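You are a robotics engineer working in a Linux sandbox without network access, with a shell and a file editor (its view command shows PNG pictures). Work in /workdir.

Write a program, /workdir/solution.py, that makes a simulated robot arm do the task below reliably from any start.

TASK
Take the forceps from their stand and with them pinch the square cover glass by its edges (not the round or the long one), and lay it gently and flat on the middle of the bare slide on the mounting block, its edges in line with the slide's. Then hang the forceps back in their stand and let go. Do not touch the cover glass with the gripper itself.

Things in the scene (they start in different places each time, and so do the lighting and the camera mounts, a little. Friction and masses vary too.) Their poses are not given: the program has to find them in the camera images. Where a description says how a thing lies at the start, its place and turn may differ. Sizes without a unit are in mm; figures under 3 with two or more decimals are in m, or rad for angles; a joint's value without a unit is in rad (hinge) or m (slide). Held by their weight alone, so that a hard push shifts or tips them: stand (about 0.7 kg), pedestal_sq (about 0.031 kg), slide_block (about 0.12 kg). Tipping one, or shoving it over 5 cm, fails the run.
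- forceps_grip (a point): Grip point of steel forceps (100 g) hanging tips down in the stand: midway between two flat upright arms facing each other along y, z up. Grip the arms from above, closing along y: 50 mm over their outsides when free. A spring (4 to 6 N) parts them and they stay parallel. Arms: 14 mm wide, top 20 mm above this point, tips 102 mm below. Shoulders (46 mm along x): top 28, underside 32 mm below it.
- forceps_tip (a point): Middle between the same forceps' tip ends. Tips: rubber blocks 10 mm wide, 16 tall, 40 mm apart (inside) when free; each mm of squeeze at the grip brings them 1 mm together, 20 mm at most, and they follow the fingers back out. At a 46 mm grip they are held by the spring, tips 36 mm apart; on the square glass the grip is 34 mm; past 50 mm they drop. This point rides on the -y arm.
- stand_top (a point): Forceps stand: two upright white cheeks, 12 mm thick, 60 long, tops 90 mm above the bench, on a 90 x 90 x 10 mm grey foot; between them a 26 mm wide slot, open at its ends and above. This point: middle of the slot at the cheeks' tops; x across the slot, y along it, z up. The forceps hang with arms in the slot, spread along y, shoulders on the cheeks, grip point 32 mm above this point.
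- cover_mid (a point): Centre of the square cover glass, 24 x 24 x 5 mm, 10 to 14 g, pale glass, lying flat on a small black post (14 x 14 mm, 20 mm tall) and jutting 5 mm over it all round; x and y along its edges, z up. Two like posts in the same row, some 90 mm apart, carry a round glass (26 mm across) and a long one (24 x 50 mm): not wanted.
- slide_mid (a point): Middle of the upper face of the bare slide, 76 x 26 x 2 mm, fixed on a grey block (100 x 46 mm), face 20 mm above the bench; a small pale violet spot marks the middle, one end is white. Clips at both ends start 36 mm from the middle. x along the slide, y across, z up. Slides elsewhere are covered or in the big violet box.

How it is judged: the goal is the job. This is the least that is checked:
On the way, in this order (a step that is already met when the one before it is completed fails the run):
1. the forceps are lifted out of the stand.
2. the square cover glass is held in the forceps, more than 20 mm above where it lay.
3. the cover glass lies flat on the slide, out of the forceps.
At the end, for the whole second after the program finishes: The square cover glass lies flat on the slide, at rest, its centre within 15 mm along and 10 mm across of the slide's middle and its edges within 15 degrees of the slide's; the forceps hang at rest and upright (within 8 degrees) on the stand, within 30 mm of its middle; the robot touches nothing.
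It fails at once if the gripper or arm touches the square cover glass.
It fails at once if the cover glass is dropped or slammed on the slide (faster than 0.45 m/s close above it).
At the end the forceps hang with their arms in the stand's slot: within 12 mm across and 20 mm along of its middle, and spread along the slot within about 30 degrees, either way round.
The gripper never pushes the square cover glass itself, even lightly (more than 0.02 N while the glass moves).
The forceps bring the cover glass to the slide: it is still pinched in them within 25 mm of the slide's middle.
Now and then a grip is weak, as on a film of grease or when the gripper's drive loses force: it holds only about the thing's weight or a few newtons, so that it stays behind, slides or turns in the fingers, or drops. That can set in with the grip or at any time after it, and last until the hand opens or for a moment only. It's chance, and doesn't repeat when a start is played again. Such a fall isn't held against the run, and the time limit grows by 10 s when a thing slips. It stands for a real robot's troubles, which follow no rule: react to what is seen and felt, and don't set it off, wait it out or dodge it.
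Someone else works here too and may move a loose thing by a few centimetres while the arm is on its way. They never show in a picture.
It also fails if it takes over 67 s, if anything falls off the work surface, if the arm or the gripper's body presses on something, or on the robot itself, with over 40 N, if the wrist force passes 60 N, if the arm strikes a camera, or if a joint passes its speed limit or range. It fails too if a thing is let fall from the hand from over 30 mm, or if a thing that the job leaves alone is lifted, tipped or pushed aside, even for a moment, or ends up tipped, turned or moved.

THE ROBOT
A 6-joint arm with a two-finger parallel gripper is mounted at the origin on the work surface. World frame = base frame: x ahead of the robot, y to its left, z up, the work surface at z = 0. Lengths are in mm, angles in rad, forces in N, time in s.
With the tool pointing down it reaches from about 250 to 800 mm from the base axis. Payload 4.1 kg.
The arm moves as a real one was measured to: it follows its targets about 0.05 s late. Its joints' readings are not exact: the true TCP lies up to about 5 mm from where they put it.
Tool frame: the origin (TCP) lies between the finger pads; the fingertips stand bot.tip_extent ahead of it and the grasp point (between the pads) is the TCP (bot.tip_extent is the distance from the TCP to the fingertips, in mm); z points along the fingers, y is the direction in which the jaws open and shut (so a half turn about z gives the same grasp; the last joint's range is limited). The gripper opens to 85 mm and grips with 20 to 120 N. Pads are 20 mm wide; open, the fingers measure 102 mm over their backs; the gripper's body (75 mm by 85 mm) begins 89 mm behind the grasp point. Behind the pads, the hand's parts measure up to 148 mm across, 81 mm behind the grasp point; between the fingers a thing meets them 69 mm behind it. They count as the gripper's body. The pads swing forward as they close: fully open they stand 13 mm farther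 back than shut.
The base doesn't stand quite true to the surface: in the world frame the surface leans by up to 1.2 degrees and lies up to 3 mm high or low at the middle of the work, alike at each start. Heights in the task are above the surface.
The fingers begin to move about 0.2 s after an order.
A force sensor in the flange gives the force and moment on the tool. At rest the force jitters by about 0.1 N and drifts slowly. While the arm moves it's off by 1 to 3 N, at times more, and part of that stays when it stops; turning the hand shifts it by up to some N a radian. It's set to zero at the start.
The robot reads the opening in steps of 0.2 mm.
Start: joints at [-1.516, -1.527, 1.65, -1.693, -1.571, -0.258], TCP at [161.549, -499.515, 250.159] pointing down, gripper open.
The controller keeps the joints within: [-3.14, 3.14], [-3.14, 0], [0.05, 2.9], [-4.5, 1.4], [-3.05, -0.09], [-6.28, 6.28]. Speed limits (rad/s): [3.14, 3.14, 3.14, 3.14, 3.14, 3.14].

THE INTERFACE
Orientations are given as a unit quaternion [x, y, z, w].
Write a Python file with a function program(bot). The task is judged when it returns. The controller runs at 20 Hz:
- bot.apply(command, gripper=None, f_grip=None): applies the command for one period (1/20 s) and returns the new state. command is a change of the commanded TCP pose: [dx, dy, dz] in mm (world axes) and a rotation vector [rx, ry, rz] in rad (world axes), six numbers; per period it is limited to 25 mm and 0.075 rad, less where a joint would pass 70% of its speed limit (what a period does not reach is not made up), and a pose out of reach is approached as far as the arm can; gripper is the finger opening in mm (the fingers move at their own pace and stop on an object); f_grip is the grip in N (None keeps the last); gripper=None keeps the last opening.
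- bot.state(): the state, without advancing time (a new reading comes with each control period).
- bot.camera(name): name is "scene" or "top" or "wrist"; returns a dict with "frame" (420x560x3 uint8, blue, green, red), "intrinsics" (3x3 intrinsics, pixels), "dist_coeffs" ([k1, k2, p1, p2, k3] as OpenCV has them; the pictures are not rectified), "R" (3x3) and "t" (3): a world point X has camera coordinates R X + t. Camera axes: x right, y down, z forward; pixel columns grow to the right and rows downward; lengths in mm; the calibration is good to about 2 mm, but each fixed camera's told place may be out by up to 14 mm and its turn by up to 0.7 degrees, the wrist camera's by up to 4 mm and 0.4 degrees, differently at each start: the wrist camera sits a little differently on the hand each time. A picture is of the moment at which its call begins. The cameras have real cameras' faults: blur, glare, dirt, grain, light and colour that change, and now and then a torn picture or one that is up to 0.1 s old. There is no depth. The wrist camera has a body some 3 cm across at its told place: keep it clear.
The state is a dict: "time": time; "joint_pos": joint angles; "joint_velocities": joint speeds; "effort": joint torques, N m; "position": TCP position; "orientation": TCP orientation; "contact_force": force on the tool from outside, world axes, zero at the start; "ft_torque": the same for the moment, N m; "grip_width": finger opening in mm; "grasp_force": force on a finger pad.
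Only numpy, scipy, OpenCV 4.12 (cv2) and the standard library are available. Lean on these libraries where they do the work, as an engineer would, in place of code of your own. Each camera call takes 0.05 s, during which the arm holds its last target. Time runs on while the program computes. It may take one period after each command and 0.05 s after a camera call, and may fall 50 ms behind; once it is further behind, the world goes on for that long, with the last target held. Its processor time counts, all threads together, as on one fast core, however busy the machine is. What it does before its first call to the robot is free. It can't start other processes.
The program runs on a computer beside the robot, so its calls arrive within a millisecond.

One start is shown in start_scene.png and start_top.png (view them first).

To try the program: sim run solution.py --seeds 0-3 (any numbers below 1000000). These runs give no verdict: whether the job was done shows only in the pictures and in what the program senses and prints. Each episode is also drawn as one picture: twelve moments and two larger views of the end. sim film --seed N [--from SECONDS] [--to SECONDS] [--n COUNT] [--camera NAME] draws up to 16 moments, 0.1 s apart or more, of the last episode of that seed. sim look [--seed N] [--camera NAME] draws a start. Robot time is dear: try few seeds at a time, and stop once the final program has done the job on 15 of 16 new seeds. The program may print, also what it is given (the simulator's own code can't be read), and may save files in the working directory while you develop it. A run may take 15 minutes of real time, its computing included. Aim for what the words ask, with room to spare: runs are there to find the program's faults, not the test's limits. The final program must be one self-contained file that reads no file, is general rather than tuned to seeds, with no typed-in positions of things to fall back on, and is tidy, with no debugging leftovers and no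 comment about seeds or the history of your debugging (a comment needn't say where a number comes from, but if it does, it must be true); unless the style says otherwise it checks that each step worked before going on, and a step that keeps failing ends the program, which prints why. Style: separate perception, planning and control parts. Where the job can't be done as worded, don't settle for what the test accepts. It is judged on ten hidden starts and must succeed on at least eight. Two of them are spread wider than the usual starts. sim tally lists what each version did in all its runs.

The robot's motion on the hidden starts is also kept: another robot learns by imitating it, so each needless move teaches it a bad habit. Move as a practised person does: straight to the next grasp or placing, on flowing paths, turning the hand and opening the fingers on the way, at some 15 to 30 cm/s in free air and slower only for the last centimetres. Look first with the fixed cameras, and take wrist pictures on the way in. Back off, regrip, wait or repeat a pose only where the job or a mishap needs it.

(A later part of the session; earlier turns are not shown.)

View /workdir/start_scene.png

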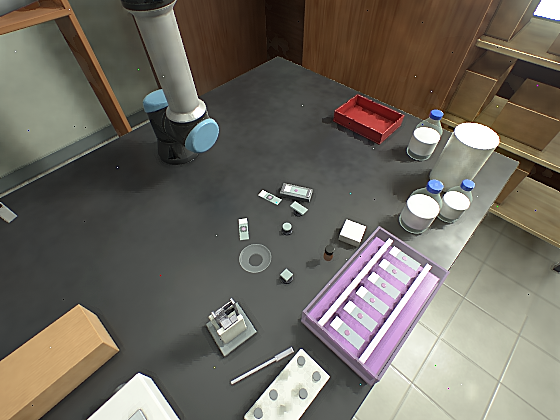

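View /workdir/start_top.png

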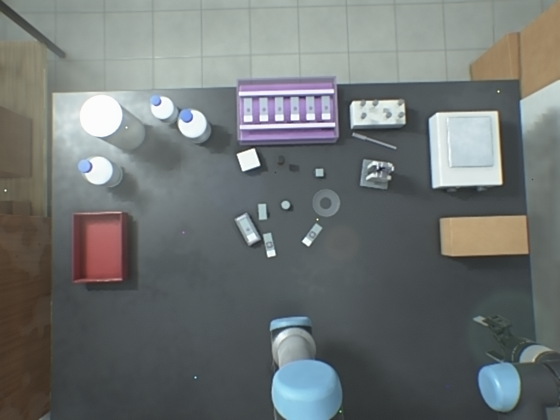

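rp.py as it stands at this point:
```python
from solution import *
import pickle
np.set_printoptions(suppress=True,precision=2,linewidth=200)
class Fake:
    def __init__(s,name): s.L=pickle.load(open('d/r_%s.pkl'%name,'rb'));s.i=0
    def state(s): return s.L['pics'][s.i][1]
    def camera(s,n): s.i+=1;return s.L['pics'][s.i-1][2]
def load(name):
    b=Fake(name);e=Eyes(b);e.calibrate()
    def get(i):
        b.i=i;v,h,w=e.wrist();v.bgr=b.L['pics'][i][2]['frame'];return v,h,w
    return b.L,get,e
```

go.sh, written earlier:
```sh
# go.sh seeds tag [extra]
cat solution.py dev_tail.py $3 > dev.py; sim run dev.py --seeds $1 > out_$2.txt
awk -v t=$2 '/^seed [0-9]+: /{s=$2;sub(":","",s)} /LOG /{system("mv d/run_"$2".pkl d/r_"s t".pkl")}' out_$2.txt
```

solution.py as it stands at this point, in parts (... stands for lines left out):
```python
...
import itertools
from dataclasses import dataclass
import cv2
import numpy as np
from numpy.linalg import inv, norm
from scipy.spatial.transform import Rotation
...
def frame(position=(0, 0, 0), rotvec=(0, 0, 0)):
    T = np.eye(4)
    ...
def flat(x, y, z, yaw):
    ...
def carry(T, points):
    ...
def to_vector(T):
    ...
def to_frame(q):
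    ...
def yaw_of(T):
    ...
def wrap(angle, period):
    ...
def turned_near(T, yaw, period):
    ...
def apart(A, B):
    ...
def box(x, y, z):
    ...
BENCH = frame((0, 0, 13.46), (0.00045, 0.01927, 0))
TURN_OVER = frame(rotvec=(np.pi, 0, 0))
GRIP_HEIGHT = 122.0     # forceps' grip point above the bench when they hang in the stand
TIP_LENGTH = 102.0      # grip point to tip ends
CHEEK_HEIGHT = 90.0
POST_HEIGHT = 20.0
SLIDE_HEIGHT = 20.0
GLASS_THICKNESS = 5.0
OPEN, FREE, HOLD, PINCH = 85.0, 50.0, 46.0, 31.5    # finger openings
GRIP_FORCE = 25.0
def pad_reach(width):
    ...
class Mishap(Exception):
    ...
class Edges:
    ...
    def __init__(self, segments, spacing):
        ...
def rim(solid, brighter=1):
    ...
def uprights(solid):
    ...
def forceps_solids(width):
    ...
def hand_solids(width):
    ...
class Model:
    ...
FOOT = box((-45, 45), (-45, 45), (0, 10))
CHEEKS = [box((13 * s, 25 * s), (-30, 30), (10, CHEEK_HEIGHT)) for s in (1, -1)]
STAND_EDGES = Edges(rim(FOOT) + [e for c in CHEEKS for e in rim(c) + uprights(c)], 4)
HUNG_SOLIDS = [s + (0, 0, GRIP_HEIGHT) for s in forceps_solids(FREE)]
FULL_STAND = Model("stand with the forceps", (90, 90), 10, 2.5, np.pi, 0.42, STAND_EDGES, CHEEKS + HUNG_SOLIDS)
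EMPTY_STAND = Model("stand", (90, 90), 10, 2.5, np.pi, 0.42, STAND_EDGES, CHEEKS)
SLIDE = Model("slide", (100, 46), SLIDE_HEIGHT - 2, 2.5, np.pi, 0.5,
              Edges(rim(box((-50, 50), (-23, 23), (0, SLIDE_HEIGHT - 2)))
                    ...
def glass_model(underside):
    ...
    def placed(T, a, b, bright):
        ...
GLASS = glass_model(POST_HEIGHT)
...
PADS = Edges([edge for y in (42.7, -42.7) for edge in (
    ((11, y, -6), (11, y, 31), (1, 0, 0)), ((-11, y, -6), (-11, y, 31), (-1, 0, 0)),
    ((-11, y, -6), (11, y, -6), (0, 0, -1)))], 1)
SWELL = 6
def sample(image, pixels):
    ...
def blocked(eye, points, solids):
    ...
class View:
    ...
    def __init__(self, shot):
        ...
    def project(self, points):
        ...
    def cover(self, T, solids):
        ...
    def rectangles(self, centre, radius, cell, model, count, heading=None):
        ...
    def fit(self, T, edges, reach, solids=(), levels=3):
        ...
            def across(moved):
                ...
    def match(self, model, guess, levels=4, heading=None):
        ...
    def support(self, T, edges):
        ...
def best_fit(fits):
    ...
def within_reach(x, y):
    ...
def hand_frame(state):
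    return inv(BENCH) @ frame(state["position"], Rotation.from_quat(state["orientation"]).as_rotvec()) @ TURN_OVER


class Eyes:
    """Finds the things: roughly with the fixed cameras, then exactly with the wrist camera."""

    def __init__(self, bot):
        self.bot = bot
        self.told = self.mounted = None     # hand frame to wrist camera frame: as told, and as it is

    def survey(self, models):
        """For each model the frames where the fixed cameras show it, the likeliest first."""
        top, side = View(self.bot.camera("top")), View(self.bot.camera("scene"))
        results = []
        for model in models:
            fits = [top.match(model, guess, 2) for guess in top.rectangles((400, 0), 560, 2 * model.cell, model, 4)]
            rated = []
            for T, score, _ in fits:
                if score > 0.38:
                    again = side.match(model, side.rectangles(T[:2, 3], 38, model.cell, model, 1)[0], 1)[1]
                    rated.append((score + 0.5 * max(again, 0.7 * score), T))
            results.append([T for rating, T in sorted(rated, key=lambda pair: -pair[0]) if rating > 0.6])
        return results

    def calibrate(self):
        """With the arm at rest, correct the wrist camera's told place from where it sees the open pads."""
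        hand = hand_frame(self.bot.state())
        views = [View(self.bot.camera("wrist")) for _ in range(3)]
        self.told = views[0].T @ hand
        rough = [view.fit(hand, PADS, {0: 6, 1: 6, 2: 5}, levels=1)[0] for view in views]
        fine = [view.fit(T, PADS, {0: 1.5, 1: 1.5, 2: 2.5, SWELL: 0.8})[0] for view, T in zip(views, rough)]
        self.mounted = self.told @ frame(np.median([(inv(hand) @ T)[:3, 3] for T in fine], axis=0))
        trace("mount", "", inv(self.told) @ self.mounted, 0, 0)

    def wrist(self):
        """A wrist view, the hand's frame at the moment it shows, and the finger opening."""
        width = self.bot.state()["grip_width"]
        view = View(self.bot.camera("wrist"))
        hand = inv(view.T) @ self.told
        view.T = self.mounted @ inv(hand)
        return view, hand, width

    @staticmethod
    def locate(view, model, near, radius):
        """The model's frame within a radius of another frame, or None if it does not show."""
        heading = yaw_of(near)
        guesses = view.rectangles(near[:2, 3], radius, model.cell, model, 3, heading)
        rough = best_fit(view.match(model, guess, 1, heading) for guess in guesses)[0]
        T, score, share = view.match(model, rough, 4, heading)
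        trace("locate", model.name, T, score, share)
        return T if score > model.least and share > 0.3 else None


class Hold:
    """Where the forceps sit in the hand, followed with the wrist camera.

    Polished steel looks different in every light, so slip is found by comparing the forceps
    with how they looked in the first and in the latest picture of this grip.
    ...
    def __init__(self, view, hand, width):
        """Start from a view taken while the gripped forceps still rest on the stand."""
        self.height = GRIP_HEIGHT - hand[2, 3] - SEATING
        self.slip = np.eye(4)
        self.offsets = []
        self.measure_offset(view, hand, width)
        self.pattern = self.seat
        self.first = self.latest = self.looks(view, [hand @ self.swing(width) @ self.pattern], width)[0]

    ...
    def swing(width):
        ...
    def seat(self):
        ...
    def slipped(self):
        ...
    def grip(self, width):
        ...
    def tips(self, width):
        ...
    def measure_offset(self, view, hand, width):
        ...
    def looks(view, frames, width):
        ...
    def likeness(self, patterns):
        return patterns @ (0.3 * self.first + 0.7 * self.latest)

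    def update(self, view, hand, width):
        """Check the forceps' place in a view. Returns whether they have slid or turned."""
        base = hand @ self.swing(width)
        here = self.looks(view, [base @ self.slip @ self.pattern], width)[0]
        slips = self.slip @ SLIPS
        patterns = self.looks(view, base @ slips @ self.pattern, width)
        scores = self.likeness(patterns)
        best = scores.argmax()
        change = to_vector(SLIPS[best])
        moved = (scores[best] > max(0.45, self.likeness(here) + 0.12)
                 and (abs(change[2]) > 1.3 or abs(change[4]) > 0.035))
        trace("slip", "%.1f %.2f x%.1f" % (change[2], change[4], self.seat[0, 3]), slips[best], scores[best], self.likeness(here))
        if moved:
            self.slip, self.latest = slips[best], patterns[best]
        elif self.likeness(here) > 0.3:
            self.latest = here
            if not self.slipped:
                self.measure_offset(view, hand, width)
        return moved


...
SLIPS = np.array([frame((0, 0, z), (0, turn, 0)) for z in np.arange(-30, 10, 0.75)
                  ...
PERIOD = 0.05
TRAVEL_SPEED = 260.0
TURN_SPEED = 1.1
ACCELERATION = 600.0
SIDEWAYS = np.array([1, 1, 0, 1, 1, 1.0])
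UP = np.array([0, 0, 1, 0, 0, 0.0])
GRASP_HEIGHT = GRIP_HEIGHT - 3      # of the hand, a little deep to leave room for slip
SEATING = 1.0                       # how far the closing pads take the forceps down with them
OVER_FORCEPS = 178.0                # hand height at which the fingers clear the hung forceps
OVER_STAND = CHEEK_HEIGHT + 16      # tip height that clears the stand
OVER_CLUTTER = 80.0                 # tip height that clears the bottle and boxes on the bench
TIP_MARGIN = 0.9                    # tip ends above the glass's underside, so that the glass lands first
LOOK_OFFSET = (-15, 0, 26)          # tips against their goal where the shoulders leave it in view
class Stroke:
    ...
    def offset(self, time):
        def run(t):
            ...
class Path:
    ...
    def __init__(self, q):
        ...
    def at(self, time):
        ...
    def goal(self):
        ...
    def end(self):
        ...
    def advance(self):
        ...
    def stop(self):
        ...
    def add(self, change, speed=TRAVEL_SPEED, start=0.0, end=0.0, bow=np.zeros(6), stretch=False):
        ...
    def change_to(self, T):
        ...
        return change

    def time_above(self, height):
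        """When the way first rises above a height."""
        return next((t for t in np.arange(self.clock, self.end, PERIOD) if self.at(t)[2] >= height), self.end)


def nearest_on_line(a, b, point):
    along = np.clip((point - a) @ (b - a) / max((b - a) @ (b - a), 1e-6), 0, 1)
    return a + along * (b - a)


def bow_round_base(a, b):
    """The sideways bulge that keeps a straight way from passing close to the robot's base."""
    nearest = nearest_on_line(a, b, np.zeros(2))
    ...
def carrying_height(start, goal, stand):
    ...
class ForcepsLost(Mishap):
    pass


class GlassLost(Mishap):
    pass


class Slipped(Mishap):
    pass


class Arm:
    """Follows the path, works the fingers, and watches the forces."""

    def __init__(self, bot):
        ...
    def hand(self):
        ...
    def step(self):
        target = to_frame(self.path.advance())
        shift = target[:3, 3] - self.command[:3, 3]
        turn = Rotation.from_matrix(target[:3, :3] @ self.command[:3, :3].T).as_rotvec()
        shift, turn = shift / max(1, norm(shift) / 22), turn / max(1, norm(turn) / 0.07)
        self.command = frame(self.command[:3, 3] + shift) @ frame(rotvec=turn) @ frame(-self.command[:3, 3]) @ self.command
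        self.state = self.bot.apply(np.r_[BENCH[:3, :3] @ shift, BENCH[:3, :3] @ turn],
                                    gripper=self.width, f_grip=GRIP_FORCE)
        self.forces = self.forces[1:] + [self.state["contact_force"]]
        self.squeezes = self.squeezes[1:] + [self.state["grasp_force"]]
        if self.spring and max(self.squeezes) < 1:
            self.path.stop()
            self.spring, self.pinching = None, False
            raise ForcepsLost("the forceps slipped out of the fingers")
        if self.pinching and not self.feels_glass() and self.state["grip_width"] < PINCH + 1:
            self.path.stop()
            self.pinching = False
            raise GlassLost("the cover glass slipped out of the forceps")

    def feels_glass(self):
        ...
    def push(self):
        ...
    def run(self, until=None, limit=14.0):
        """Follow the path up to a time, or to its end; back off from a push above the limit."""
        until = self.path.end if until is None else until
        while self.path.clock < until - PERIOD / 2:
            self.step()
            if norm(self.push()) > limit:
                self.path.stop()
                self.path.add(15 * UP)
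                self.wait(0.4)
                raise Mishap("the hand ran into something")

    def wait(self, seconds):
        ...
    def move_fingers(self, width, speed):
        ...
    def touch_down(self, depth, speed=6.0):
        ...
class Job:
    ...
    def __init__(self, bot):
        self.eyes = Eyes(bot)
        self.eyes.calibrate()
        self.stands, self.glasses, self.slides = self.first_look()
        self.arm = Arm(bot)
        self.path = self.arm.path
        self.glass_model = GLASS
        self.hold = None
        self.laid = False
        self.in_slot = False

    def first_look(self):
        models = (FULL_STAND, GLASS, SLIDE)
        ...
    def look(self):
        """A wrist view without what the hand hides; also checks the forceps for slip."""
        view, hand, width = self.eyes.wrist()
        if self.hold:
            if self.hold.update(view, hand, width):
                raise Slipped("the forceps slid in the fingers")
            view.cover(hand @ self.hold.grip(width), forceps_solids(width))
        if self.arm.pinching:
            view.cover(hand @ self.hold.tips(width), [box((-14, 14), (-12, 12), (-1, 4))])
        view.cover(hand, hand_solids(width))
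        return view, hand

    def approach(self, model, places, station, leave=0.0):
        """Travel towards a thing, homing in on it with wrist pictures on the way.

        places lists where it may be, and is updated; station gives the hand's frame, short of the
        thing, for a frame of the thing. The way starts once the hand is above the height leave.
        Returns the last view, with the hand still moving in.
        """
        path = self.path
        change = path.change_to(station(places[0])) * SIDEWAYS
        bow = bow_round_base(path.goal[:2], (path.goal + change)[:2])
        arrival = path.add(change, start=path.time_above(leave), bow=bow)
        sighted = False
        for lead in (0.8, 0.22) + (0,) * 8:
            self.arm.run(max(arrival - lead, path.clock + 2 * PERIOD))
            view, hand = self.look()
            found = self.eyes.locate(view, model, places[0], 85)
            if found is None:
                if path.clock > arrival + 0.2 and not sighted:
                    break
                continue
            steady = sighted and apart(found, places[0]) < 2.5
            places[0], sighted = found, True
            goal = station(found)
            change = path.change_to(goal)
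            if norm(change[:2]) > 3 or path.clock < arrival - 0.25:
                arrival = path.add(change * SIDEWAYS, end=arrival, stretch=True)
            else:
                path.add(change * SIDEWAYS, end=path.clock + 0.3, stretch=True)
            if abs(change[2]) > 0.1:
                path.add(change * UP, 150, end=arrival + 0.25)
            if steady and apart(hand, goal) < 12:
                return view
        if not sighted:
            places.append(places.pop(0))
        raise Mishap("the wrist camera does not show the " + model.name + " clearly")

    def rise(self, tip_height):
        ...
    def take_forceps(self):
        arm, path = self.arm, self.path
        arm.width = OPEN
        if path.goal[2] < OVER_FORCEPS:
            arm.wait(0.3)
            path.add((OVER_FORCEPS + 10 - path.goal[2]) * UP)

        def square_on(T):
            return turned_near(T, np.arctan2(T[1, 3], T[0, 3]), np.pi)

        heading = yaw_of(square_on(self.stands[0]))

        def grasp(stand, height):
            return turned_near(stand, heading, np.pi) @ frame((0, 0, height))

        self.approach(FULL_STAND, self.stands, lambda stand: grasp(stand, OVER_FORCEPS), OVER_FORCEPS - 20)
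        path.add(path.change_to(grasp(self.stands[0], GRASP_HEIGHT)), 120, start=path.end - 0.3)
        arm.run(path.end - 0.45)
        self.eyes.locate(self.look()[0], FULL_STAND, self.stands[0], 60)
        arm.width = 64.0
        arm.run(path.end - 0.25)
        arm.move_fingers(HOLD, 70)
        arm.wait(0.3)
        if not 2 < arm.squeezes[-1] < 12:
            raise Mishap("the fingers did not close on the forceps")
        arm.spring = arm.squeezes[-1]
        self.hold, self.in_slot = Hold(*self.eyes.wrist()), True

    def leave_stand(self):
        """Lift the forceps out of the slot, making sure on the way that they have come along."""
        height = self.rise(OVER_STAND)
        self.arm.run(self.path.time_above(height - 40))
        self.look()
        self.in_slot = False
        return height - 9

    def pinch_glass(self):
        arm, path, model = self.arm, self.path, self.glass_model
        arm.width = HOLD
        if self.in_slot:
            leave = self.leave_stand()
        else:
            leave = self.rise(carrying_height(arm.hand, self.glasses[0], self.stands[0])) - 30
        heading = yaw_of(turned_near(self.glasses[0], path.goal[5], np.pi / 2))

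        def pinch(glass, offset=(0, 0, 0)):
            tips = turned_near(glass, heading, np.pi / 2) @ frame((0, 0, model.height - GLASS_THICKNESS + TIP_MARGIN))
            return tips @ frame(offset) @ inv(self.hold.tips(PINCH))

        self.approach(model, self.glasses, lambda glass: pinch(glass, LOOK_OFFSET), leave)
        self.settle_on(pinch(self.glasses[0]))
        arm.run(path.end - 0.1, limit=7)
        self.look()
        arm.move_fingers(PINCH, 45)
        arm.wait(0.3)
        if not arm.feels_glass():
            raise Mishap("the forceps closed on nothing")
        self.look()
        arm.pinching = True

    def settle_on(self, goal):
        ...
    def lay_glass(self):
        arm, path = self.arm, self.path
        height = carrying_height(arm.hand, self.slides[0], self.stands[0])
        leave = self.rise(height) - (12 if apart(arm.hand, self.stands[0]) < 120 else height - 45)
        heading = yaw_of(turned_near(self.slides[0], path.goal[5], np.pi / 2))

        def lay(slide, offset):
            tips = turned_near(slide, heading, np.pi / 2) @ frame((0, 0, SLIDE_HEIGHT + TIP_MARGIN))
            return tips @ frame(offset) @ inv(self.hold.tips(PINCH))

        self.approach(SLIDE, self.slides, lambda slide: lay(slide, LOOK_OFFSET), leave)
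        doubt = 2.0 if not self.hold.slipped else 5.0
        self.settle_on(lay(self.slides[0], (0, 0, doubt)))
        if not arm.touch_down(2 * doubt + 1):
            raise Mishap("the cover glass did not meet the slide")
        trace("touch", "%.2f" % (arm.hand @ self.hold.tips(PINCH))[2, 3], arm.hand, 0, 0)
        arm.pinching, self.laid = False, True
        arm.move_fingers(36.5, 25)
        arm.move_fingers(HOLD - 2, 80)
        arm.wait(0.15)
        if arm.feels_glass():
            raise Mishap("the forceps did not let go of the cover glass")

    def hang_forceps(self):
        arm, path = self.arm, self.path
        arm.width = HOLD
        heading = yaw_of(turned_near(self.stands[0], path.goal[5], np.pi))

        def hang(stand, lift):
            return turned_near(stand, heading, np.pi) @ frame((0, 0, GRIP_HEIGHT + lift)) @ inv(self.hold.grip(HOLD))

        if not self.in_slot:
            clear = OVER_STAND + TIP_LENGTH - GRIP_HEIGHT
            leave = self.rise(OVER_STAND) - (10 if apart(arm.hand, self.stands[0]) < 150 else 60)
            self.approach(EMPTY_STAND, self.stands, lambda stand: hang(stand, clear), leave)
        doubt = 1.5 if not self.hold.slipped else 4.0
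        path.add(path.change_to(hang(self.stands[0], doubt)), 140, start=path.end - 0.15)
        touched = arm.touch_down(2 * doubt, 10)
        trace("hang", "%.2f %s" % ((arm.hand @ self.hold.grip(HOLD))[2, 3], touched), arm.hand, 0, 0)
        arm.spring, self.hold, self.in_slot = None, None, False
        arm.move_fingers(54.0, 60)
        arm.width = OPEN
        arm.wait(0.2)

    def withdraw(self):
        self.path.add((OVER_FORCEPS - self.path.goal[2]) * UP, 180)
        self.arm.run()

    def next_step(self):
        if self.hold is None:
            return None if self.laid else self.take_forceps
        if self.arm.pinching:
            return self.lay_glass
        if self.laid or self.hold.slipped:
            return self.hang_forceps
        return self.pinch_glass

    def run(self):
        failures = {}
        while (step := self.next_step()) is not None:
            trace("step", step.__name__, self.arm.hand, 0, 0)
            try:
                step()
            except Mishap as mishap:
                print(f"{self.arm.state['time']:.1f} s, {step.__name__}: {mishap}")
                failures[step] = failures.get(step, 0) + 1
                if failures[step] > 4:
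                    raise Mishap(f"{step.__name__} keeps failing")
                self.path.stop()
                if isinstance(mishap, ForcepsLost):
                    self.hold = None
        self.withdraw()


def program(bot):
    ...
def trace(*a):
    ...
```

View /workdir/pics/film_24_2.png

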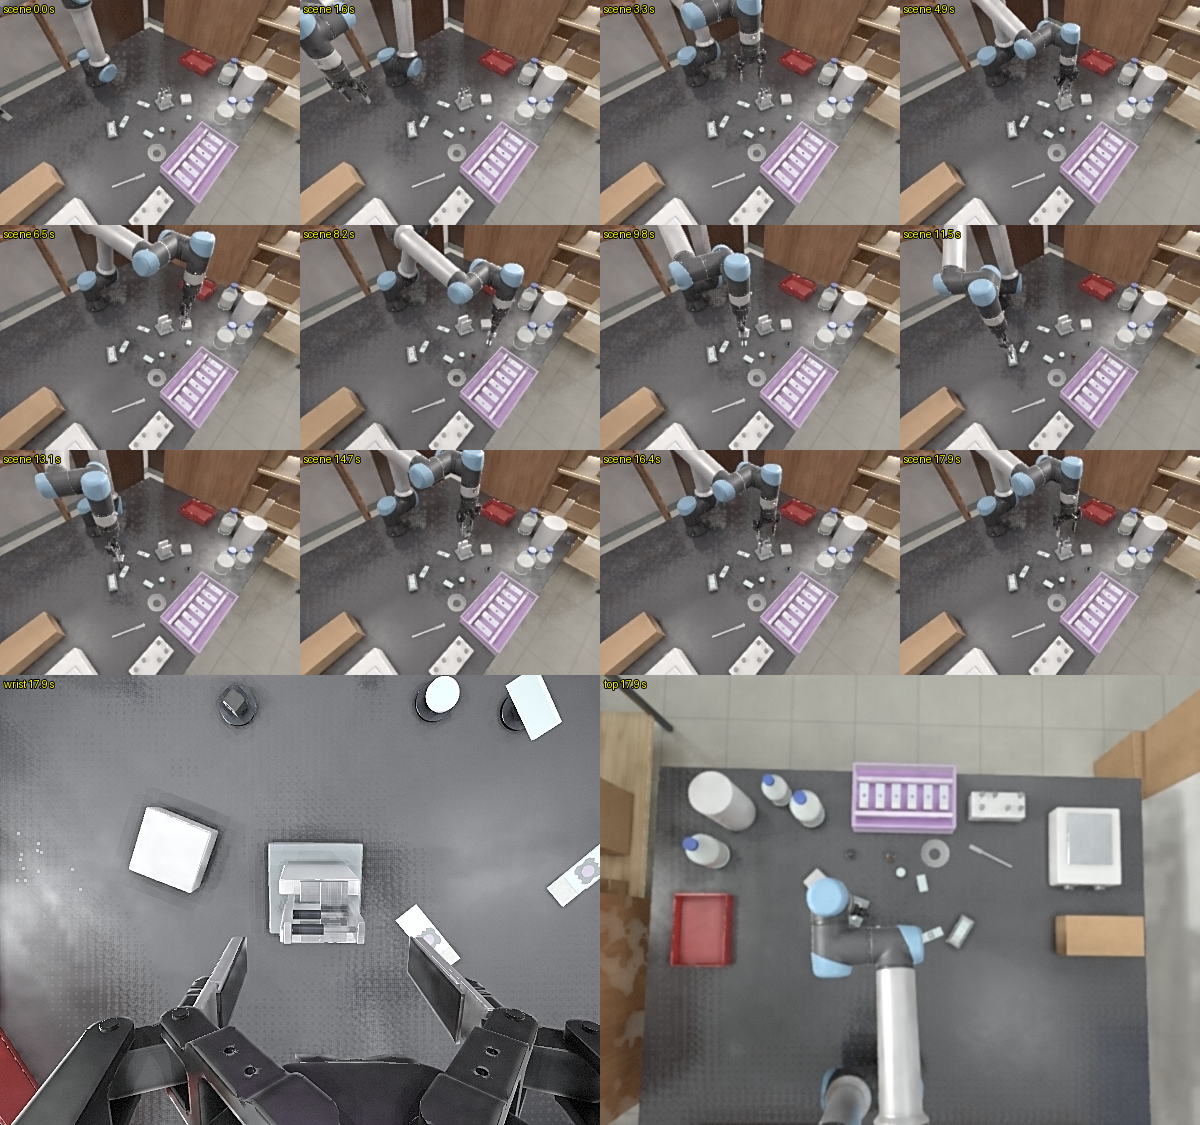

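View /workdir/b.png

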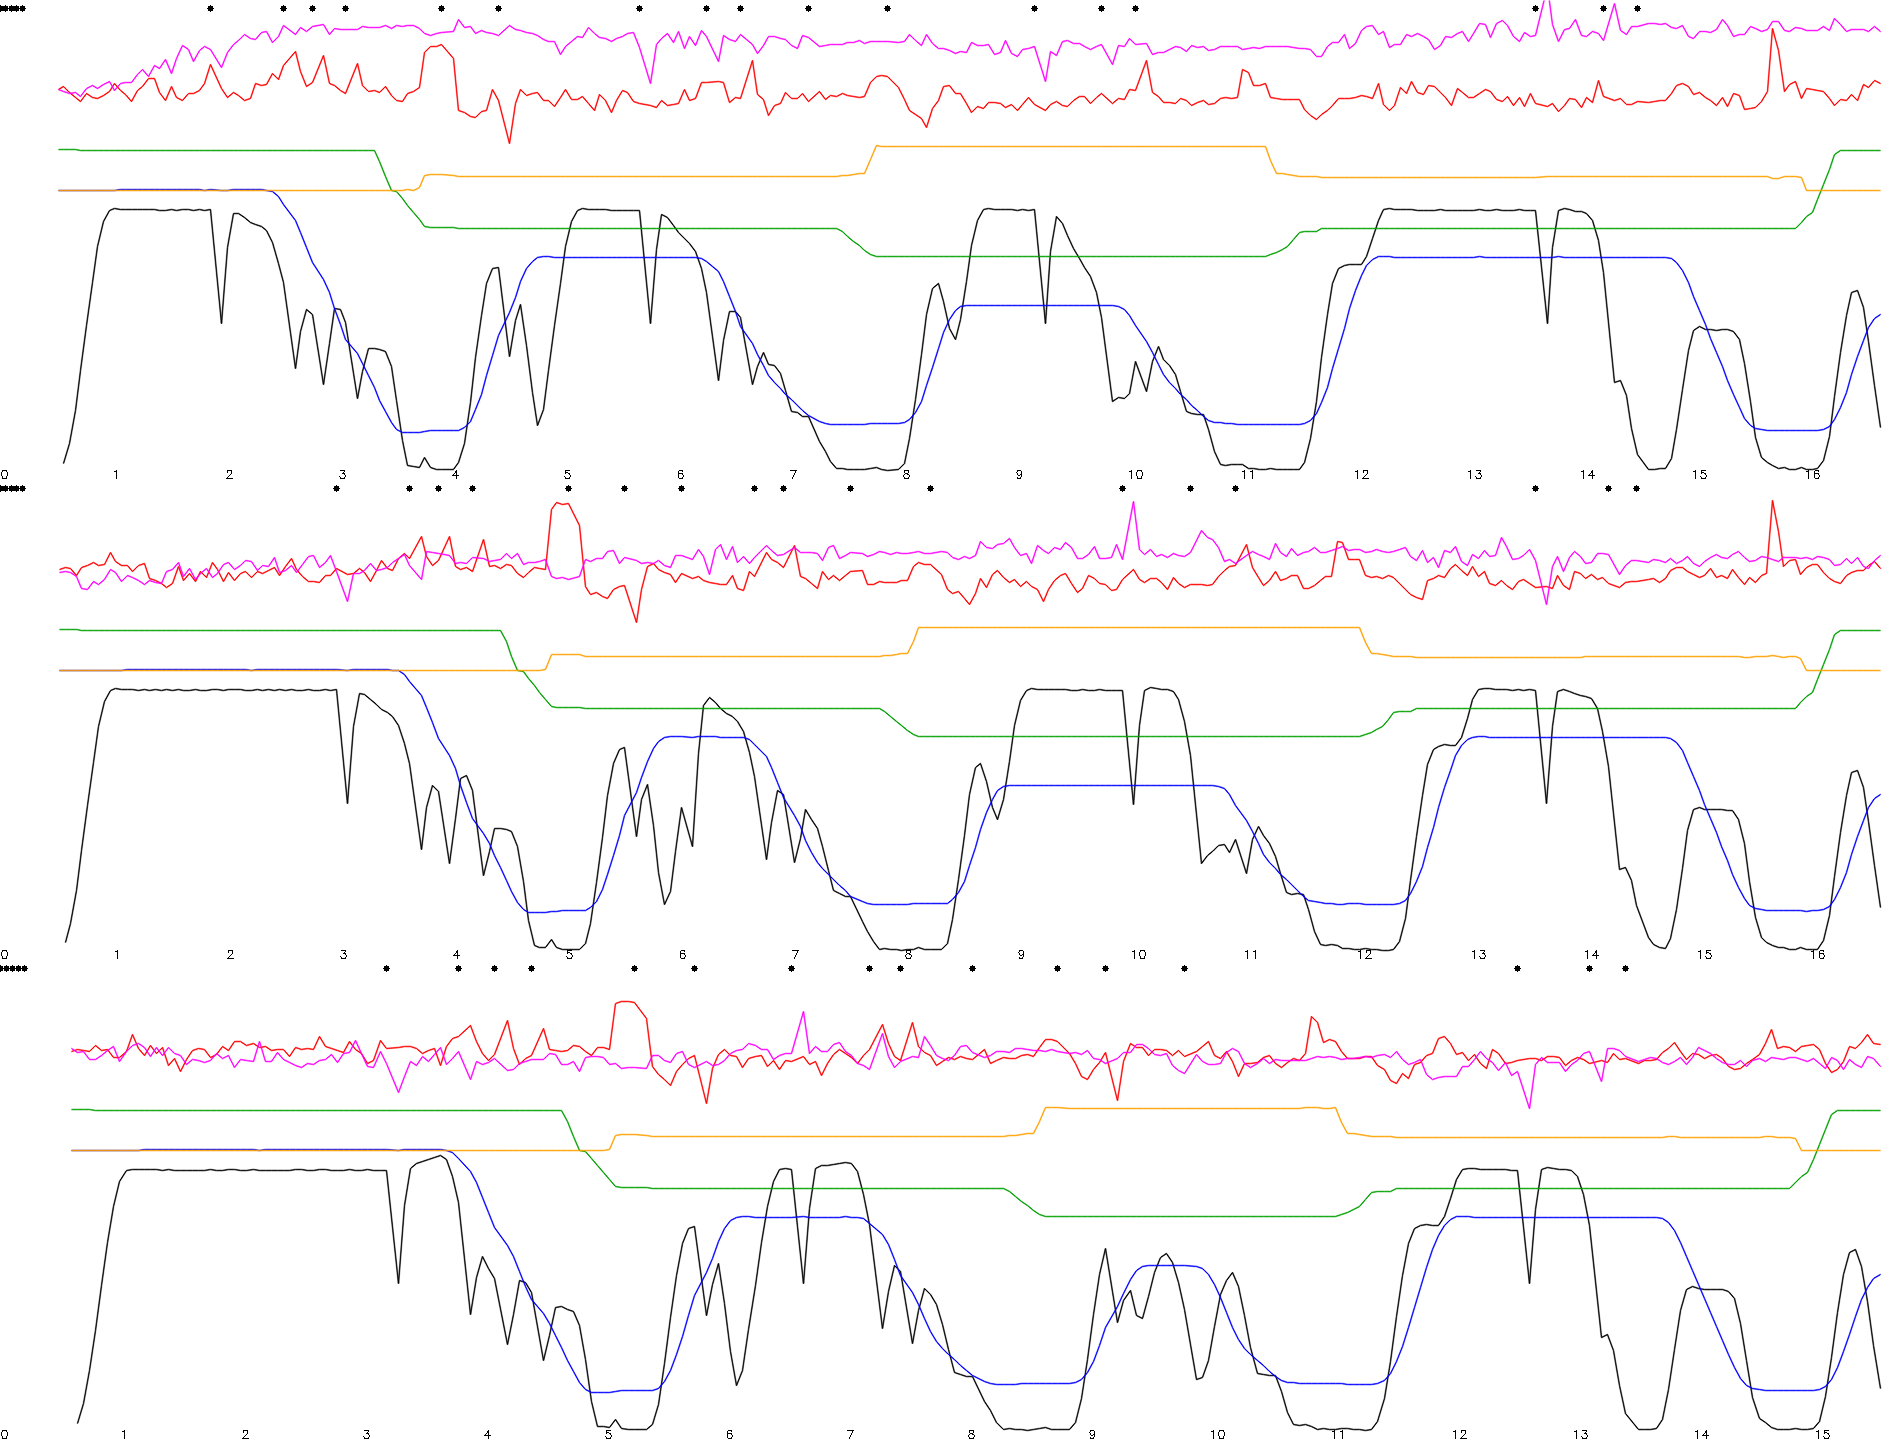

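```bash
cd /workdir; python3 - <<'E'
s=open('solution.py').read()
def rep(a,b,n=1):
    global s
    assert a in s,a
    s=s.replace(a,b) if n==0 else s.replace(a,b,n)
def cut(a,b,new):
    global s
    i=s.index(a);j=s.index(b,i);s=s[:i]+new+s[j:]
rep("with how they looked in the first and in the latest picture of this grip.","with how they looked in the earlier pictures of this grip.")
rep("self.first = self.latest = self.looks(view, [hand @ self.swing(width) @ self.pattern], width)[0]","self.memory = self.looks(view, [hand @ self.swing(width) @ self.pattern], width)")
rep("        return patterns @ (0.3 * self.first + 0.7 * self.latest)","        matches = patterns @ self.memory.T\n        return 0.7 * matches.max(-1) + 0.3 * matches.mean(-1)")
rep("max(0.45, self.likeness(here) + 0.12)","max(0.5, self.likeness(here) + 0.18)")
rep("self.slip, self.latest = slips[best], patterns[best]","self.slip = slips[best]")
rep("            self.latest = here\n","            self.memory = np.vstack([self.memory, here])\n")
rep('''        if self.pinching and not self.feels_glass() and self.state["grip_width"] < PINCH + 1:''','''        if self.pinching and not self.feels_glass():''')
rep('''raise Mishap("the hand ran into something")''','''raise Obstructed("the hand ran into something")''')
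rep("class Slipped(Mishap):","class Obstructed(Mishap):\n    pass\n\n\nclass Slipped(Mishap):")
cut("    def approach(self","    def rise(",'''    def approach(self, model, places, station, leave):
        """Travel towards a thing, homing in on it with wrist pictures on the way.

        places lists where it may be, and is updated; station gives the hand's frame, short of the
        thing, for a frame of the thing. The way starts once the hand is above the height leave.
        Returns, with the hand still moving, the time at which it will be over the thing.
        """
        path = self.path
        change = path.change_to(station(places[0])) * SIDEWAYS
        bow = bow_round_base(path.goal[:2], (path.goal + change)[:2])
        arrival = path.add(change, start=path.time_above(leave), bow=bow)
        sighted = False
        for lead in (0.8, 0.25) + (0,) * 7:
            self.arm.run(max(arrival - lead, path.clock + 2 * PERIOD))
            found = self.eyes.locate(self.look(), model, places[0], 85)
            if found is None:
                if path.clock > arrival + 0.2 and not sighted:
                    break
                continue
            steady = sighted and apart(found, places[0]) < 4
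            places[0], sighted = found, True
            change = path.change_to(station(found))
            arrival = path.add(change * SIDEWAYS, end=arrival, stretch=True)
            if abs(change[2]) > 1:
                path.add(change * UP, 120, end=arrival + 0.25)
            if steady:
                return arrival
        if not sighted:
            places.append(places.pop(0))
        raise Mishap("the wrist camera does not show the " + model.name + " clearly")

    def confirm(self, model, places):
        """A last look at a thing, from close by."""
        found = self.eyes.locate(self.look(), model, places[0], 60)
        if found is not None:
            moved, places[0] = apart(found, places[0]), found
            if moved > 5:
                raise Obstructed("the " + model.name + " has been moved")

''')
rep('''        view.cover(hand, hand_solids(width))
        return view, hand''','''        view.cover(hand, hand_solids(width))
        return view''')
cut("        self.approach(FULL_STAND","        arm.move_fingers(HOLD, 70)",'''        coarse = self.stands[0]
        self.approach(FULL_STAND, self.stands, lambda stand: grasp(stand, OVER_FORCEPS), OVER_FORCEPS - 20)
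        self.align_survey(coarse, self.stands[0])
        path.add(path.change_to(grasp(self.stands[0], GRASP_HEIGHT)), 120, start=path.end - 0.25)
        arm.run(path.time_below(OVER_FORCEPS - 8))
        self.confirm(FULL_STAND, self.stands)
        path.add(path.change_to(grasp(self.stands[0], GRASP_HEIGHT)), end=path.end, stretch=True)
        arm.run(path.end - 0.4)
        arm.width = 60.0
        arm.run(path.end - 0.25)
''')
rep('''    def leave_stand''','''    def align_survey(self, coarse, exact):
        """Take the fixed camera's error, as found at the stand, out of the other first estimates."""
        if not self.aligned and apart(coarse, exact) < 32:
            shift = frame(exact[:3, 3] - coarse[:3, 3])
            self.glasses, self.slides = [shift @ T for T in self.glasses], [shift @ T for T in self.slides]
        self.aligned = True

    def leave_stand''')
rep("        self.in_slot = False\n\n    def first","        self.in_slot = False\n        self.aligned = False\n\n    def first")
rep('''

def nearest_on_line''','''
    def time_below(self, height):
        """When the way first sinks below a height."""
        return next((t for t in np.arange(self.clock, self.end, PERIOD) if self.at(t)[2] <= height), self.end)


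def nearest_on_line''')
rep('''        self.settle_on(pinch(self.glasses[0]))
''','''        arm.run(path.end - 0.25)
        self.confirm(model, self.glasses)
        self.settle_on(pinch(self.glasses[0]))
''')
rep('''        doubt = 2.0 if''','''        arm.run(path.end - 0.25)
        self.confirm(SLIDE, self.slides)
        doubt = 2.0 if''')
cut("        if not self.in_slot:\n            clear","        touched =",'''        start = 0.0
        if not self.in_slot:
            clear = OVER_STAND + TIP_LENGTH - GRIP_HEIGHT
            leave = self.rise(OVER_STAND) - (10 if apart(arm.hand, self.stands[0]) < 150 else 60)
            start = self.approach(EMPTY_STAND, self.stands, lambda stand: hang(stand, clear), leave) - 0.15
        doubt = 4.0 if self.hold.slipped else 1.5
        path.add(path.change_to(hang(self.stands[0], doubt)), 140, start=start)
        if not self.in_slot:
            arm.run(start + 0.1)
            self.confirm(EMPTY_STAND, self.stands)
            path.add(path.change_to(hang(self.stands[0], doubt)))
            self.in_slot = True
''')
cut("    def withdraw","    def next_step",'''    def withdraw(self):
        self.path.add((OVER_FORCEPS - self.path.goal[2]) * UP, 180)
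        self.arm.run()

    def find_fallen_glass(self):
        """Look round where the glass was lost, and note where and on what it lies."""
        arm, path = self.arm, self.path
        arm.wait(0.3)
        if arm.feels_glass():
            arm.pinching = True
            return
        lost = to_frame(path.goal)
        self.rise(OVER_STAND)
        path.add(path.change_to(lost @ frame((-70, 0, 0))) * SIDEWAYS, start=path.end - 0.3)
        arm.width = HOLD
        arm.run()
        view = self.look()
        for underside, support, reach in ((POST_HEIGHT, self.post, 7), (SLIDE_HEIGHT, self.slides[0], 25), (0, lost, 150)):
            model = glass_model(underside)
            found = self.eyes.locate(view, model, support, reach)
            if found is not None and apart(found, support) < reach:
                self.glass_model, self.glasses, self.glass_lost = model, [found], False
                return
        raise Mishap("the fallen cover glass is not in sight")

''')
rep('''        arm.wait(0.3)
        if arm.feels_glass():
            arm.pinching = True
''','''        arm.wait(0.3)
        if arm.feels_glass():
            arm.pinching, self.glass_lost = True, False
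''')
rep("        self.aligned = False\n","        self.aligned = False\n        self.glass_lost = False\n        self.post = self.glasses[0]\n")
rep('''        self.settle_on(pinch(self.glasses[0]))
''','''        if model is GLASS:
            self.post = self.glasses[0]
        self.settle_on(pinch(self.glasses[0]))
''')
rep('''        return self.pinch_glass

''','''        return self.find_fallen_glass if self.glass_lost else self.pinch_glass

''')
rep('''                    self.hold = None
        self.withdraw''','''                    self.hold = None
                if isinstance(mishap, Obstructed):
                    self.in_slot = False
                if isinstance(mishap, GlassLost):
                    self.glass_lost = True
        self.withdraw''')
open('solution.py','w').write(s)
E
cat > brief.sh <<'E'
grep -E '^seed [0-9]+:|peaks|touch|hang [0-9]| s, [a-z_]+:|Stopped|Done|Error|File|fail' out_$1.txt | cut -c1-260
E
sh go.sh 5-12 c; sh brief.sh c
```

```text
seed 5: ran (16.32 s, 0.22 s of it while the program computed)
  peaks (forces smoothed over 0.04 s; joint_speed as a share of its limit): {'wrist_N': 5.6, 'joint_speed': 0.27}
    9.77 #17 touch 20.81 [451.0 260.3 122.9 -31.7] 0.00 0.00
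    14.07 #20 hang 121.13 True [376.9 -295.8 119.6 -11.7] 0.00 0.00
    Done: the cover glass is on the slide and the forceps are back.
seed 6: ran (18.39 s, 0.24 s of it while the program computed)
  peaks (forces smoothed over 0.04 s; joint_speed as a share of its limit): {'wrist_N': 5.57, 'joint_speed': 0.25}
    11.74 #18 touch 20.91 [551.3 -260.4 122.9 -11.9] 0.00 0.00
    16.09 #21 hang 121.00 True [456.7 300.5 119.3 -6.3] 0.00 0.00
    Done: the cover glass is on the slide and the forceps are back.
seed 7: ran (16.75 s, 0.25 s of it while the program computed)
  peaks (forces smoothed over 0.04 s; joint_speed as a share of its limit): {'wrist_N': 6.68, 'joint_speed': 0.37}
    10.45 #18 touch 20.58 [421.8 262.8 122.7 -67.8] 0.00 0.00
    14.45 #21 hang 120.99 True [393.9 -207.0 119.4 -14.6] 0.00 0.00
    Done: the cover glass is on the slide and the forceps are back.
seed 8: ran (17.57 s, 0.27 s of it while the program computed)
  peaks (forces smoothed over 0.04 s; joint_speed as a share of its limit): {'wrist_N': 5.32, 'joint_speed': 0.24}; upsets: ['slide_block was moved 16 mm at 9.8 s']
    11.32 #18 touch 20.83 [495.8 -221.0 122.9 -9.0] 0.00 0.00
    15.27 #21 hang 121.01 True [484.4 243.5 119.4 14.5] 0.00 0.00
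    Done: the cover glass is on the slide and the forceps are back.
seed 9: ran (17.17 s, 0.28 s of it while the program computed)
  peaks (forces smoothed over 0.04 s; joint_speed as a share of its limit): {'wrist_N': 5.01, 'joint_speed': 0.2}; upsets: ['slide_block was moved 22 mm at 9.0 s']
    10.68 #18 touch 20.75 [466.1 271.6 122.9 28.2] 0.00 0.00
    14.93 #21 hang 121.08 True [557.0 -268.2 119.5 14.5] 0.00 0.00
    Done: the cover glass is on the slide and the forceps are back.
seed 10: ran (17.17 s, 0.23 s of it while the program computed)
  peaks (forces smoothed over 0.04 s; joint_speed as a share of its limit): {'wrist_N': 5.76, 'joint_speed': 0.23}
    10.93 #17 touch 20.86 [578.5 -171.2 123.0 -66.7] 0.00 0.00
    14.93 #21 hang 121.08 True [543.6 239.0 119.5 -18.0] 0.00 0.00
    Done: the cover glass is on the slide and the forceps are back.
seed 11: ran (18.35 s, 0.35 s of it while the program computed)
  peaks (forces smoothed over 0.04 s; joint_speed as a share of its limit): {'wrist_N': 5.21, 'joint_speed': 0.4}
    11.75 #17 touch 20.78 [429.4 -254.8 122.8 -25.8] 0.00 0.00
    16.05 #20 hang 120.99 True [466.2 296.1 119.3 -24.4] 0.00 0.00
    Done: the cover glass is on the slide and the forceps are back.
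seed 12: ran (17.28 s, 0.23 s of it while the program computed)
  peaks (forces smoothed over 0.04 s; joint_speed as a share of its limit): {'wrist_N': 4.92, 'joint_speed': 0.33}
    10.48 #17 touch 20.53 [504.3 393.4 122.6 -26.9] 0.00 0.00
    15.03 #20 hang 121.09 True [521.7 -229.1 119.5 -16.9] 0.00 0.00
    Done: the cover glass is on the slide and the forceps are back.
```

```bash
cd /workdir; cat > inspect_tail.py <<'E'

_run=Job.run
def _r(self):
    _run(self)
    a,p=self.arm,self.path;s=turned_near(self.slides[0],0,np.pi)
    p.add(p.change_to(s@frame((-60,-13,190))),400);a.run();p.add(-135*UP,300);a.run();a.wait(.2)
    v,h,w=self.eyes.wrist();s=self.eyes.locate(v,SLIDE,s,20);s=turned_near(s,0,np.pi)
    Y,X=np.meshgrid(np.arange(28,-28,-.24),np.arange(55,-55,-.24))
    _L['final']=sample(_L['pics'][-1][2]['frame'],v.project(carry(s,np.dstack([X,Y,0*X+25]))))
Job.run=_r
E
sh go.sh 14-21 d inspect_tail.py; sh brief.sh d; cat > fin.py <<'E'
import pickle,glob,cv2,numpy as np,sys
ims=[]
for f in sorted(glob.glob('d/r_*%s.pkl'%sys.argv[1])):
    L=pickle.load(open(f,'rb'))
    if 'final' in L:
        im=L['final'].copy();h,w=im.shape[:2]
        for dx in(-50,50):
            for dy in (-50,50): cv2.circle(im,(w//2+dx,h//2+dy),2,(0,0,255),-1)
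        ims.append(cv2.putText(im,f[4:-4],(2,14),0,.5,(0,255,255)))
cv2.imwrite('a.png',np.hstack(ims))
E
python3 fin.py d
```

View /workdir/a.png

```text
seed 14: ran (18.49 s, 0.34 s of it while the program computed)
  peaks (forces smoothed over 0.04 s; joint_speed as a share of its limit): {'wrist_N': 4.99, 'joint_speed': 0.34}
    9.99 #17 touch 20.79 [482.7 133.2 122.8 14.6] 0.00 0.00
    13.49 #20 hang 121.05 True [571.4 -203.0 119.4 18.1] 0.00 0.00
    Done: the cover glass is on the slide and the forceps are back.
seed 15: ran (22.14 s, 0.34 s of it while the program computed)
  peaks (forces smoothed over 0.04 s; joint_speed as a share of its limit): {'wrist_N': 5.93, 'joint_speed': 0.35}
    12.29 #17 touch 20.82 [494.8 -198.7 122.9 -10.9] 0.00 0.00
    16.59 #20 hang 121.02 True [416.6 350.1 119.4 -23.6] 0.00 0.00
    Done: the cover glass is on the slide and the forceps are back.
seed 16: ran (20.52 s, 0.33 s of it while the program computed)
  peaks (forces smoothed over 0.04 s; joint_speed as a share of its limit): {'wrist_N': 5.02, 'joint_speed': 0.24}; upsets: ['slide_block was moved 20 mm at 8.3 s']
    10.18 #17 touch 20.82 [596.3 243.1 123.0 24.1] 0.00 0.00
    14.88 #20 hang 121.02 True [495.1 -405.3 119.5 -7.9] 0.00 0.00
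    Done: the cover glass is on the slide and the forceps are back.
seed 17: ran (20.7 s, 0.3 s of it while the program computed)
  peaks (forces smoothed over 0.04 s; joint_speed as a share of its limit): {'wrist_N': 6.78, 'joint_speed': 0.32}
    11.25 #17 touch 20.85 [567.7 -302.2 123.0 7.3] 0.00 0.00
    15.30 #20 hang 121.00 True [472.1 176.2 119.4 -6.7] 0.00 0.00
    Done: the cover glass is on the slide and the forceps are back.
seed 18: ran (19.72 s, 0.23 s of it while the program computed)
  peaks (forces smoothed over 0.04 s; joint_speed as a share of its limit): {'wrist_N': 6.05, 'joint_speed': 0.3}; upsets: ['slide_block was moved 35 mm at 8.3 s']
    10.18 #18 touch 20.87 [421.7 200.6 123.1 4.8] 0.00 0.00
    14.32 #21 hang 121.09 True [490.6 -313.5 119.6 -22.1] 0.00 0.00
    Done: the cover glass is on the slide and the forceps are back.
seed 19: ran (21.03 s, 0.28 s of it while the program computed)
  peaks (forces smoothed over 0.04 s; joint_speed as a share of its limit): {'wrist_N': 5.24, 'joint_speed': 0.34}
    10.38 #17 touch 20.52 [420.4 346.6 122.6 2.2] 0.00 0.00
    15.18 #20 hang 121.01 True [394.5 -337.0 119.4 -23.2] 0.00 0.00
    Done: the cover glass is on the slide and the forceps are back.
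seed 20: ran (20.17 s, 0.28 s of it while the program computed)
  peaks (forces smoothed over 0.04 s; joint_speed as a share of its limit): {'wrist_N': 5.05, 'joint_speed': 0.3}; upsets: ['slide_block was moved 26 mm at 6.4 s']
    10.57 #18 touch 20.83 [422.4 149.4 123.0 33.1] 0.00 0.00
    14.78 #21 hang 121.06 True [617.4 -346.6 119.5 0.8] 0.00 0.00
    Done: the cover glass is on the slide and the forceps are back.
seed 21: ran (19.93 s, 0.28 s of it while the program computed)
  peaks (forces smoothed over 0.04 s; joint_speed as a share of its limit): {'wrist_N': 5.25, 'joint_speed': 0.24}
    11.18 #17 touch 20.85 [547.3 -250.0 123.0 -26.9] 0.00 0.00
    14.83 #20 hang 121.11 True [573.4 141.9 119.5 -21.3] 0.00 0.00
    Done: the cover glass is on the slide and the forceps are back.
```

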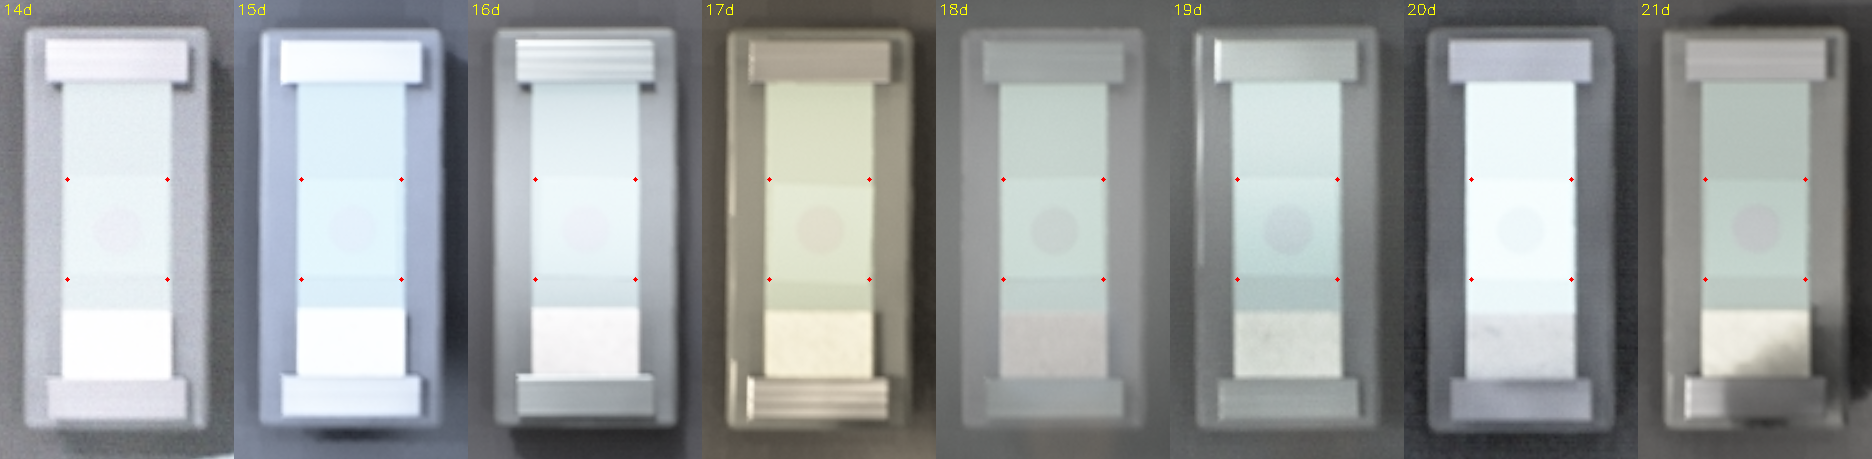

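```bash
cd /workdir; cat > st.py <<'E'
from rp import *
import glob,sys
for f in sorted(sum([glob.glob('d/r_*%s.pkl'%t) for t in sys.argv[1:]],[])):
    L=pickle.load(open(f,'rb'));tr=L['tr']
    o=f[4:-4].ljust(5)
    for nm in ('stand with the forceps','square cover glass','slide','stand'):
        o+=' | '+' '.join('%.2f'%t[4]+('*' if t[5]<.3 else '') for t in tr if t[1]=='locate' and t[2]==nm)
    sl=[t for t in tr if t[1]=='slip'];o+=' | here>=%.2f gap<=%.2f'%(min(t[5] for t in sl),max(t[4]-t[5] for t in sl))
    g=np.array([(l[0]['grip_width'],l[0]['grasp_force']) for l in L['log']])
    a=g[abs(g[:,0]-46)<.3,1];b=g[abs(g[:,0]-31.5)<.3,1];o+=' | %.1f-%.1f %.1f-%.1f %d'%(a.min(),a.max(),b.min(),b.max(),len(b))
    print(o,[t[2] for t in tr if t[1]=='survey'],sl[-1][2].split()[-1])
E
python3 st.py c d; sim tally | tail -5
```

```text
10c   | 0.70 0.66 0.62 | 0.88 0.88 0.91 | 0.87 0.87 0.91 | 0.81* 0.85 0.79 0.81 | here>=0.51 gap<=0.02 | 4.2-5.2 14.1-14.2 49 ['[1, 2, 1]'] x-0.0
11c   | 0.76 0.85 0.84 | 0.79 0.89 0.90 | 0.76 0.88 0.90 | 0.76 0.81 0.87 | here>=0.56 gap<=0.02 | 4.2-5.0 14.0-14.3 56 ['[2, 2, 2]'] x-0.3
12c   | 0.69 0.76 0.76 | 0.82 0.84 0.86 | 0.92 0.94 0.94 | 0.84 0.89 0.90 | here>=0.59 gap<=0.06 | 4.1-5.0 14.0-14.2 61 ['[1, 1, 1]'] x-0.6
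14d   | 0.72 0.72 0.73 | 0.83 0.77 0.88 | 0.86 0.91 0.91 0.88 | 0.73 0.74 0.80 | here>=0.58 gap<=0.07 | 3.9-4.9 14.4-14.6 56 ['[1, 1, 3]'] x-1.2
15d   | 0.84 0.75 0.72 | 0.83 0.84 0.89 | 0.87 0.93 0.92 0.87 | 0.81 0.80 0.78 | here>=0.74 gap<=0.02 | 4.2-5.1 14.2-14.4 52 ['[1, 1, 2]'] x2.1
16d   | 0.74 0.75 0.74 | 0.77 0.79 0.87 | 0.82 0.90 0.92 0.88 | 0.76 0.86 0.89 | here>=0.52 gap<=0.05 | 3.9-5.2 15.0-15.2 59 ['[1, 1, 3]'] x0.0
17d   | 0.70 0.75 0.78 | 0.83 0.85 0.88 | 0.86 0.94 0.94 0.85 | 0.79 0.84 0.87 | here>=0.53 gap<=0.01 | 4.3-5.3 15.1-15.3 64 ['[1, 1, 1]'] x-3.0
version 5, dev.py: 2 runs, on seeds 0-1; peak wrist force 6 N, highest fall 15 mm, largest shift of a thing to be left alone 0 mm
version 6, dev.py: 4 runs, on seeds 1-4; peak wrist force 7 N, highest fall 1 mm, largest shift of a thing to be left alone 0 mm
version 7, dev.py: 8 runs, on seeds 5-12; peak wrist force 7 N, highest fall 1 mm, largest shift of a thing to be left alone 0 mm
version 8, dev.py: 8 runs, on seeds 14-21; peak wrist force 7 N, highest fall 1 mm, largest shift of a thing to be left alone 0 mm
The program as it stands hasn't run.
Traceback (most recent call last):
  File "/workdir/st.py", line 10, in <module>
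    a=g[abs(g[:,0]-46)<.3,1];b=g[abs(g[:,0]-31.5)<.3,1];o+=' | %.1f-%.1f %.1f-%.1f %d'%(a.min(),a.max(),b.min(),b.max(),len(b))
                                                                                                        ~~~~~^^
ValueError: zero-size array to reduction operation minimum which has no identity
```

```bash
cd /workdir; sed -i 's/b=g\[abs(g\[:,0\]-31.5)<.3,1\]/w=g[:,0].min();b=g[abs(g[:,0]-w)<.3,1];o+=" w%.1f"%w/' st.py; python3 st.py c d
```

```text
10c   | 0.70 0.66 0.62 | 0.88 0.88 0.91 | 0.87 0.87 0.91 | 0.81* 0.85 0.79 0.81 | here>=0.51 gap<=0.02 w31.7 | 4.2-5.2 14.1-14.2 49 ['[1, 2, 1]'] x-0.0
11c   | 0.76 0.85 0.84 | 0.79 0.89 0.90 | 0.76 0.88 0.90 | 0.76 0.81 0.87 | here>=0.56 gap<=0.02 w31.7 | 4.2-5.0 14.0-14.3 56 ['[2, 2, 2]'] x-0.3
12c   | 0.69 0.76 0.76 | 0.82 0.84 0.86 | 0.92 0.94 0.94 | 0.84 0.89 0.90 | here>=0.59 gap<=0.06 w31.7 | 4.1-5.0 14.0-14.2 61 ['[1, 1, 1]'] x-0.6
14d   | 0.72 0.72 0.73 | 0.83 0.77 0.88 | 0.86 0.91 0.91 0.88 | 0.73 0.74 0.80 | here>=0.58 gap<=0.07 w31.7 | 3.9-4.9 14.4-14.6 57 ['[1, 1, 3]'] x-1.2
15d   | 0.84 0.75 0.72 | 0.83 0.84 0.89 | 0.87 0.93 0.92 0.87 | 0.81 0.80 0.78 | here>=0.74 gap<=0.02 w31.7 | 4.2-5.1 14.2-14.4 52 ['[1, 1, 2]'] x2.1
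16d   | 0.74 0.75 0.74 | 0.77 0.79 0.87 | 0.82 0.90 0.92 0.88 | 0.76 0.86 0.89 | here>=0.52 gap<=0.05 w31.7 | 3.9-5.2 15.0-15.3 60 ['[1, 1, 3]'] x0.0
17d   | 0.70 0.75 0.78 | 0.83 0.85 0.88 | 0.86 0.94 0.94 0.85 | 0.79 0.84 0.87 | here>=0.53 gap<=0.01 w31.7 | 4.3-5.3 15.1-15.3 65 ['[1, 1, 1]'] x-3.0
18d   | 0.78 0.86 0.83 | 0.72 0.80 0.89 | 0.90 0.92 0.92 0.92 0.89 | 0.84 0.89 0.92 | here>=0.54 gap<=0.05 w31.9 | 4.2-5.3 16.2-16.5 57 ['[1, 1, 1]'] x-2.0
19d   | 0.79 0.78 0.75 | 0.74 0.83 0.87 | 0.87 0.91 0.92 0.89 | 0.82 0.85 0.88 | here>=0.62 gap<=0.02 w31.7 | 4.0-5.0 14.3-14.5 61 ['[1, 1, 2]'] x0.0
20d   | 0.77 0.84 0.82 | 0.80 0.84 0.92 | 0.80* 0.87 0.92 0.93 0.92 | 0.84 0.87 0.92 | here>=0.48 gap<=0.06 w31.7 | 4.1-5.0 14.7-15.0 58 ['[2, 1, 2]'] x-0.9
21d   | 0.71 0.78 0.69 | 0.88 0.83 0.87 | 0.88 0.94 0.93 0.84 | 0.74 0.82 0.86 | here>=0.66 gap<=0.04 w31.7 | 4.3-5.1 14.9-15.1 67 ['[1, 1, 1]'] x-0.8
5c    | 0.76 0.73 0.65 | 0.84 0.84 0.90 | 0.92 0.95 0.94 | 0.84 0.88 0.89 | here>=0.65 gap<=0.02 w31.7 | 3.9-5.2 14.3-14.5 77 ['[1, 1, 1]'] x0.9
6c    | 0.70 0.65 0.61 | 0.83 0.78 0.81 | 0.83 0.84 0.87 0.86 | 0.68 0.76 0.78 | here>=0.49 gap<=0.09 w31.7 | 4.3-5.1 14.3-14.5 69 ['[1, 2, 1]'] x-3.0
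7c    | 0.74 0.83 0.84 | 0.84 0.87 0.92 | 0.00* 0.90 0.87 0.91 | 0.81 0.87 0.89 | here>=0.59 gap<=0.01 w31.7 | 4.0-5.2 14.7-14.9 68 ['[1, 2, 2]'] x-1.5
8c    | 0.74 0.78 0.83 | 0.66 0.90 0.94 | 0.79 0.89 0.90 0.93 | 0.80 0.86 0.87 | here>=0.45 gap<=0.07 w31.7 | 4.3-5.0 14.3-14.6 58 ['[1, 1, 1]'] x-0.9
9c    | 0.75 0.81 0.83 | 0.72 0.80 0.89 | 0.88 0.92 0.91 0.90 | 0.78 0.86 0.88 | here>=0.56 gap<=0.02 w31.9 | 4.1-5.1 17.3-17.7 63 ['[1, 2, 1]'] x-0.9
```

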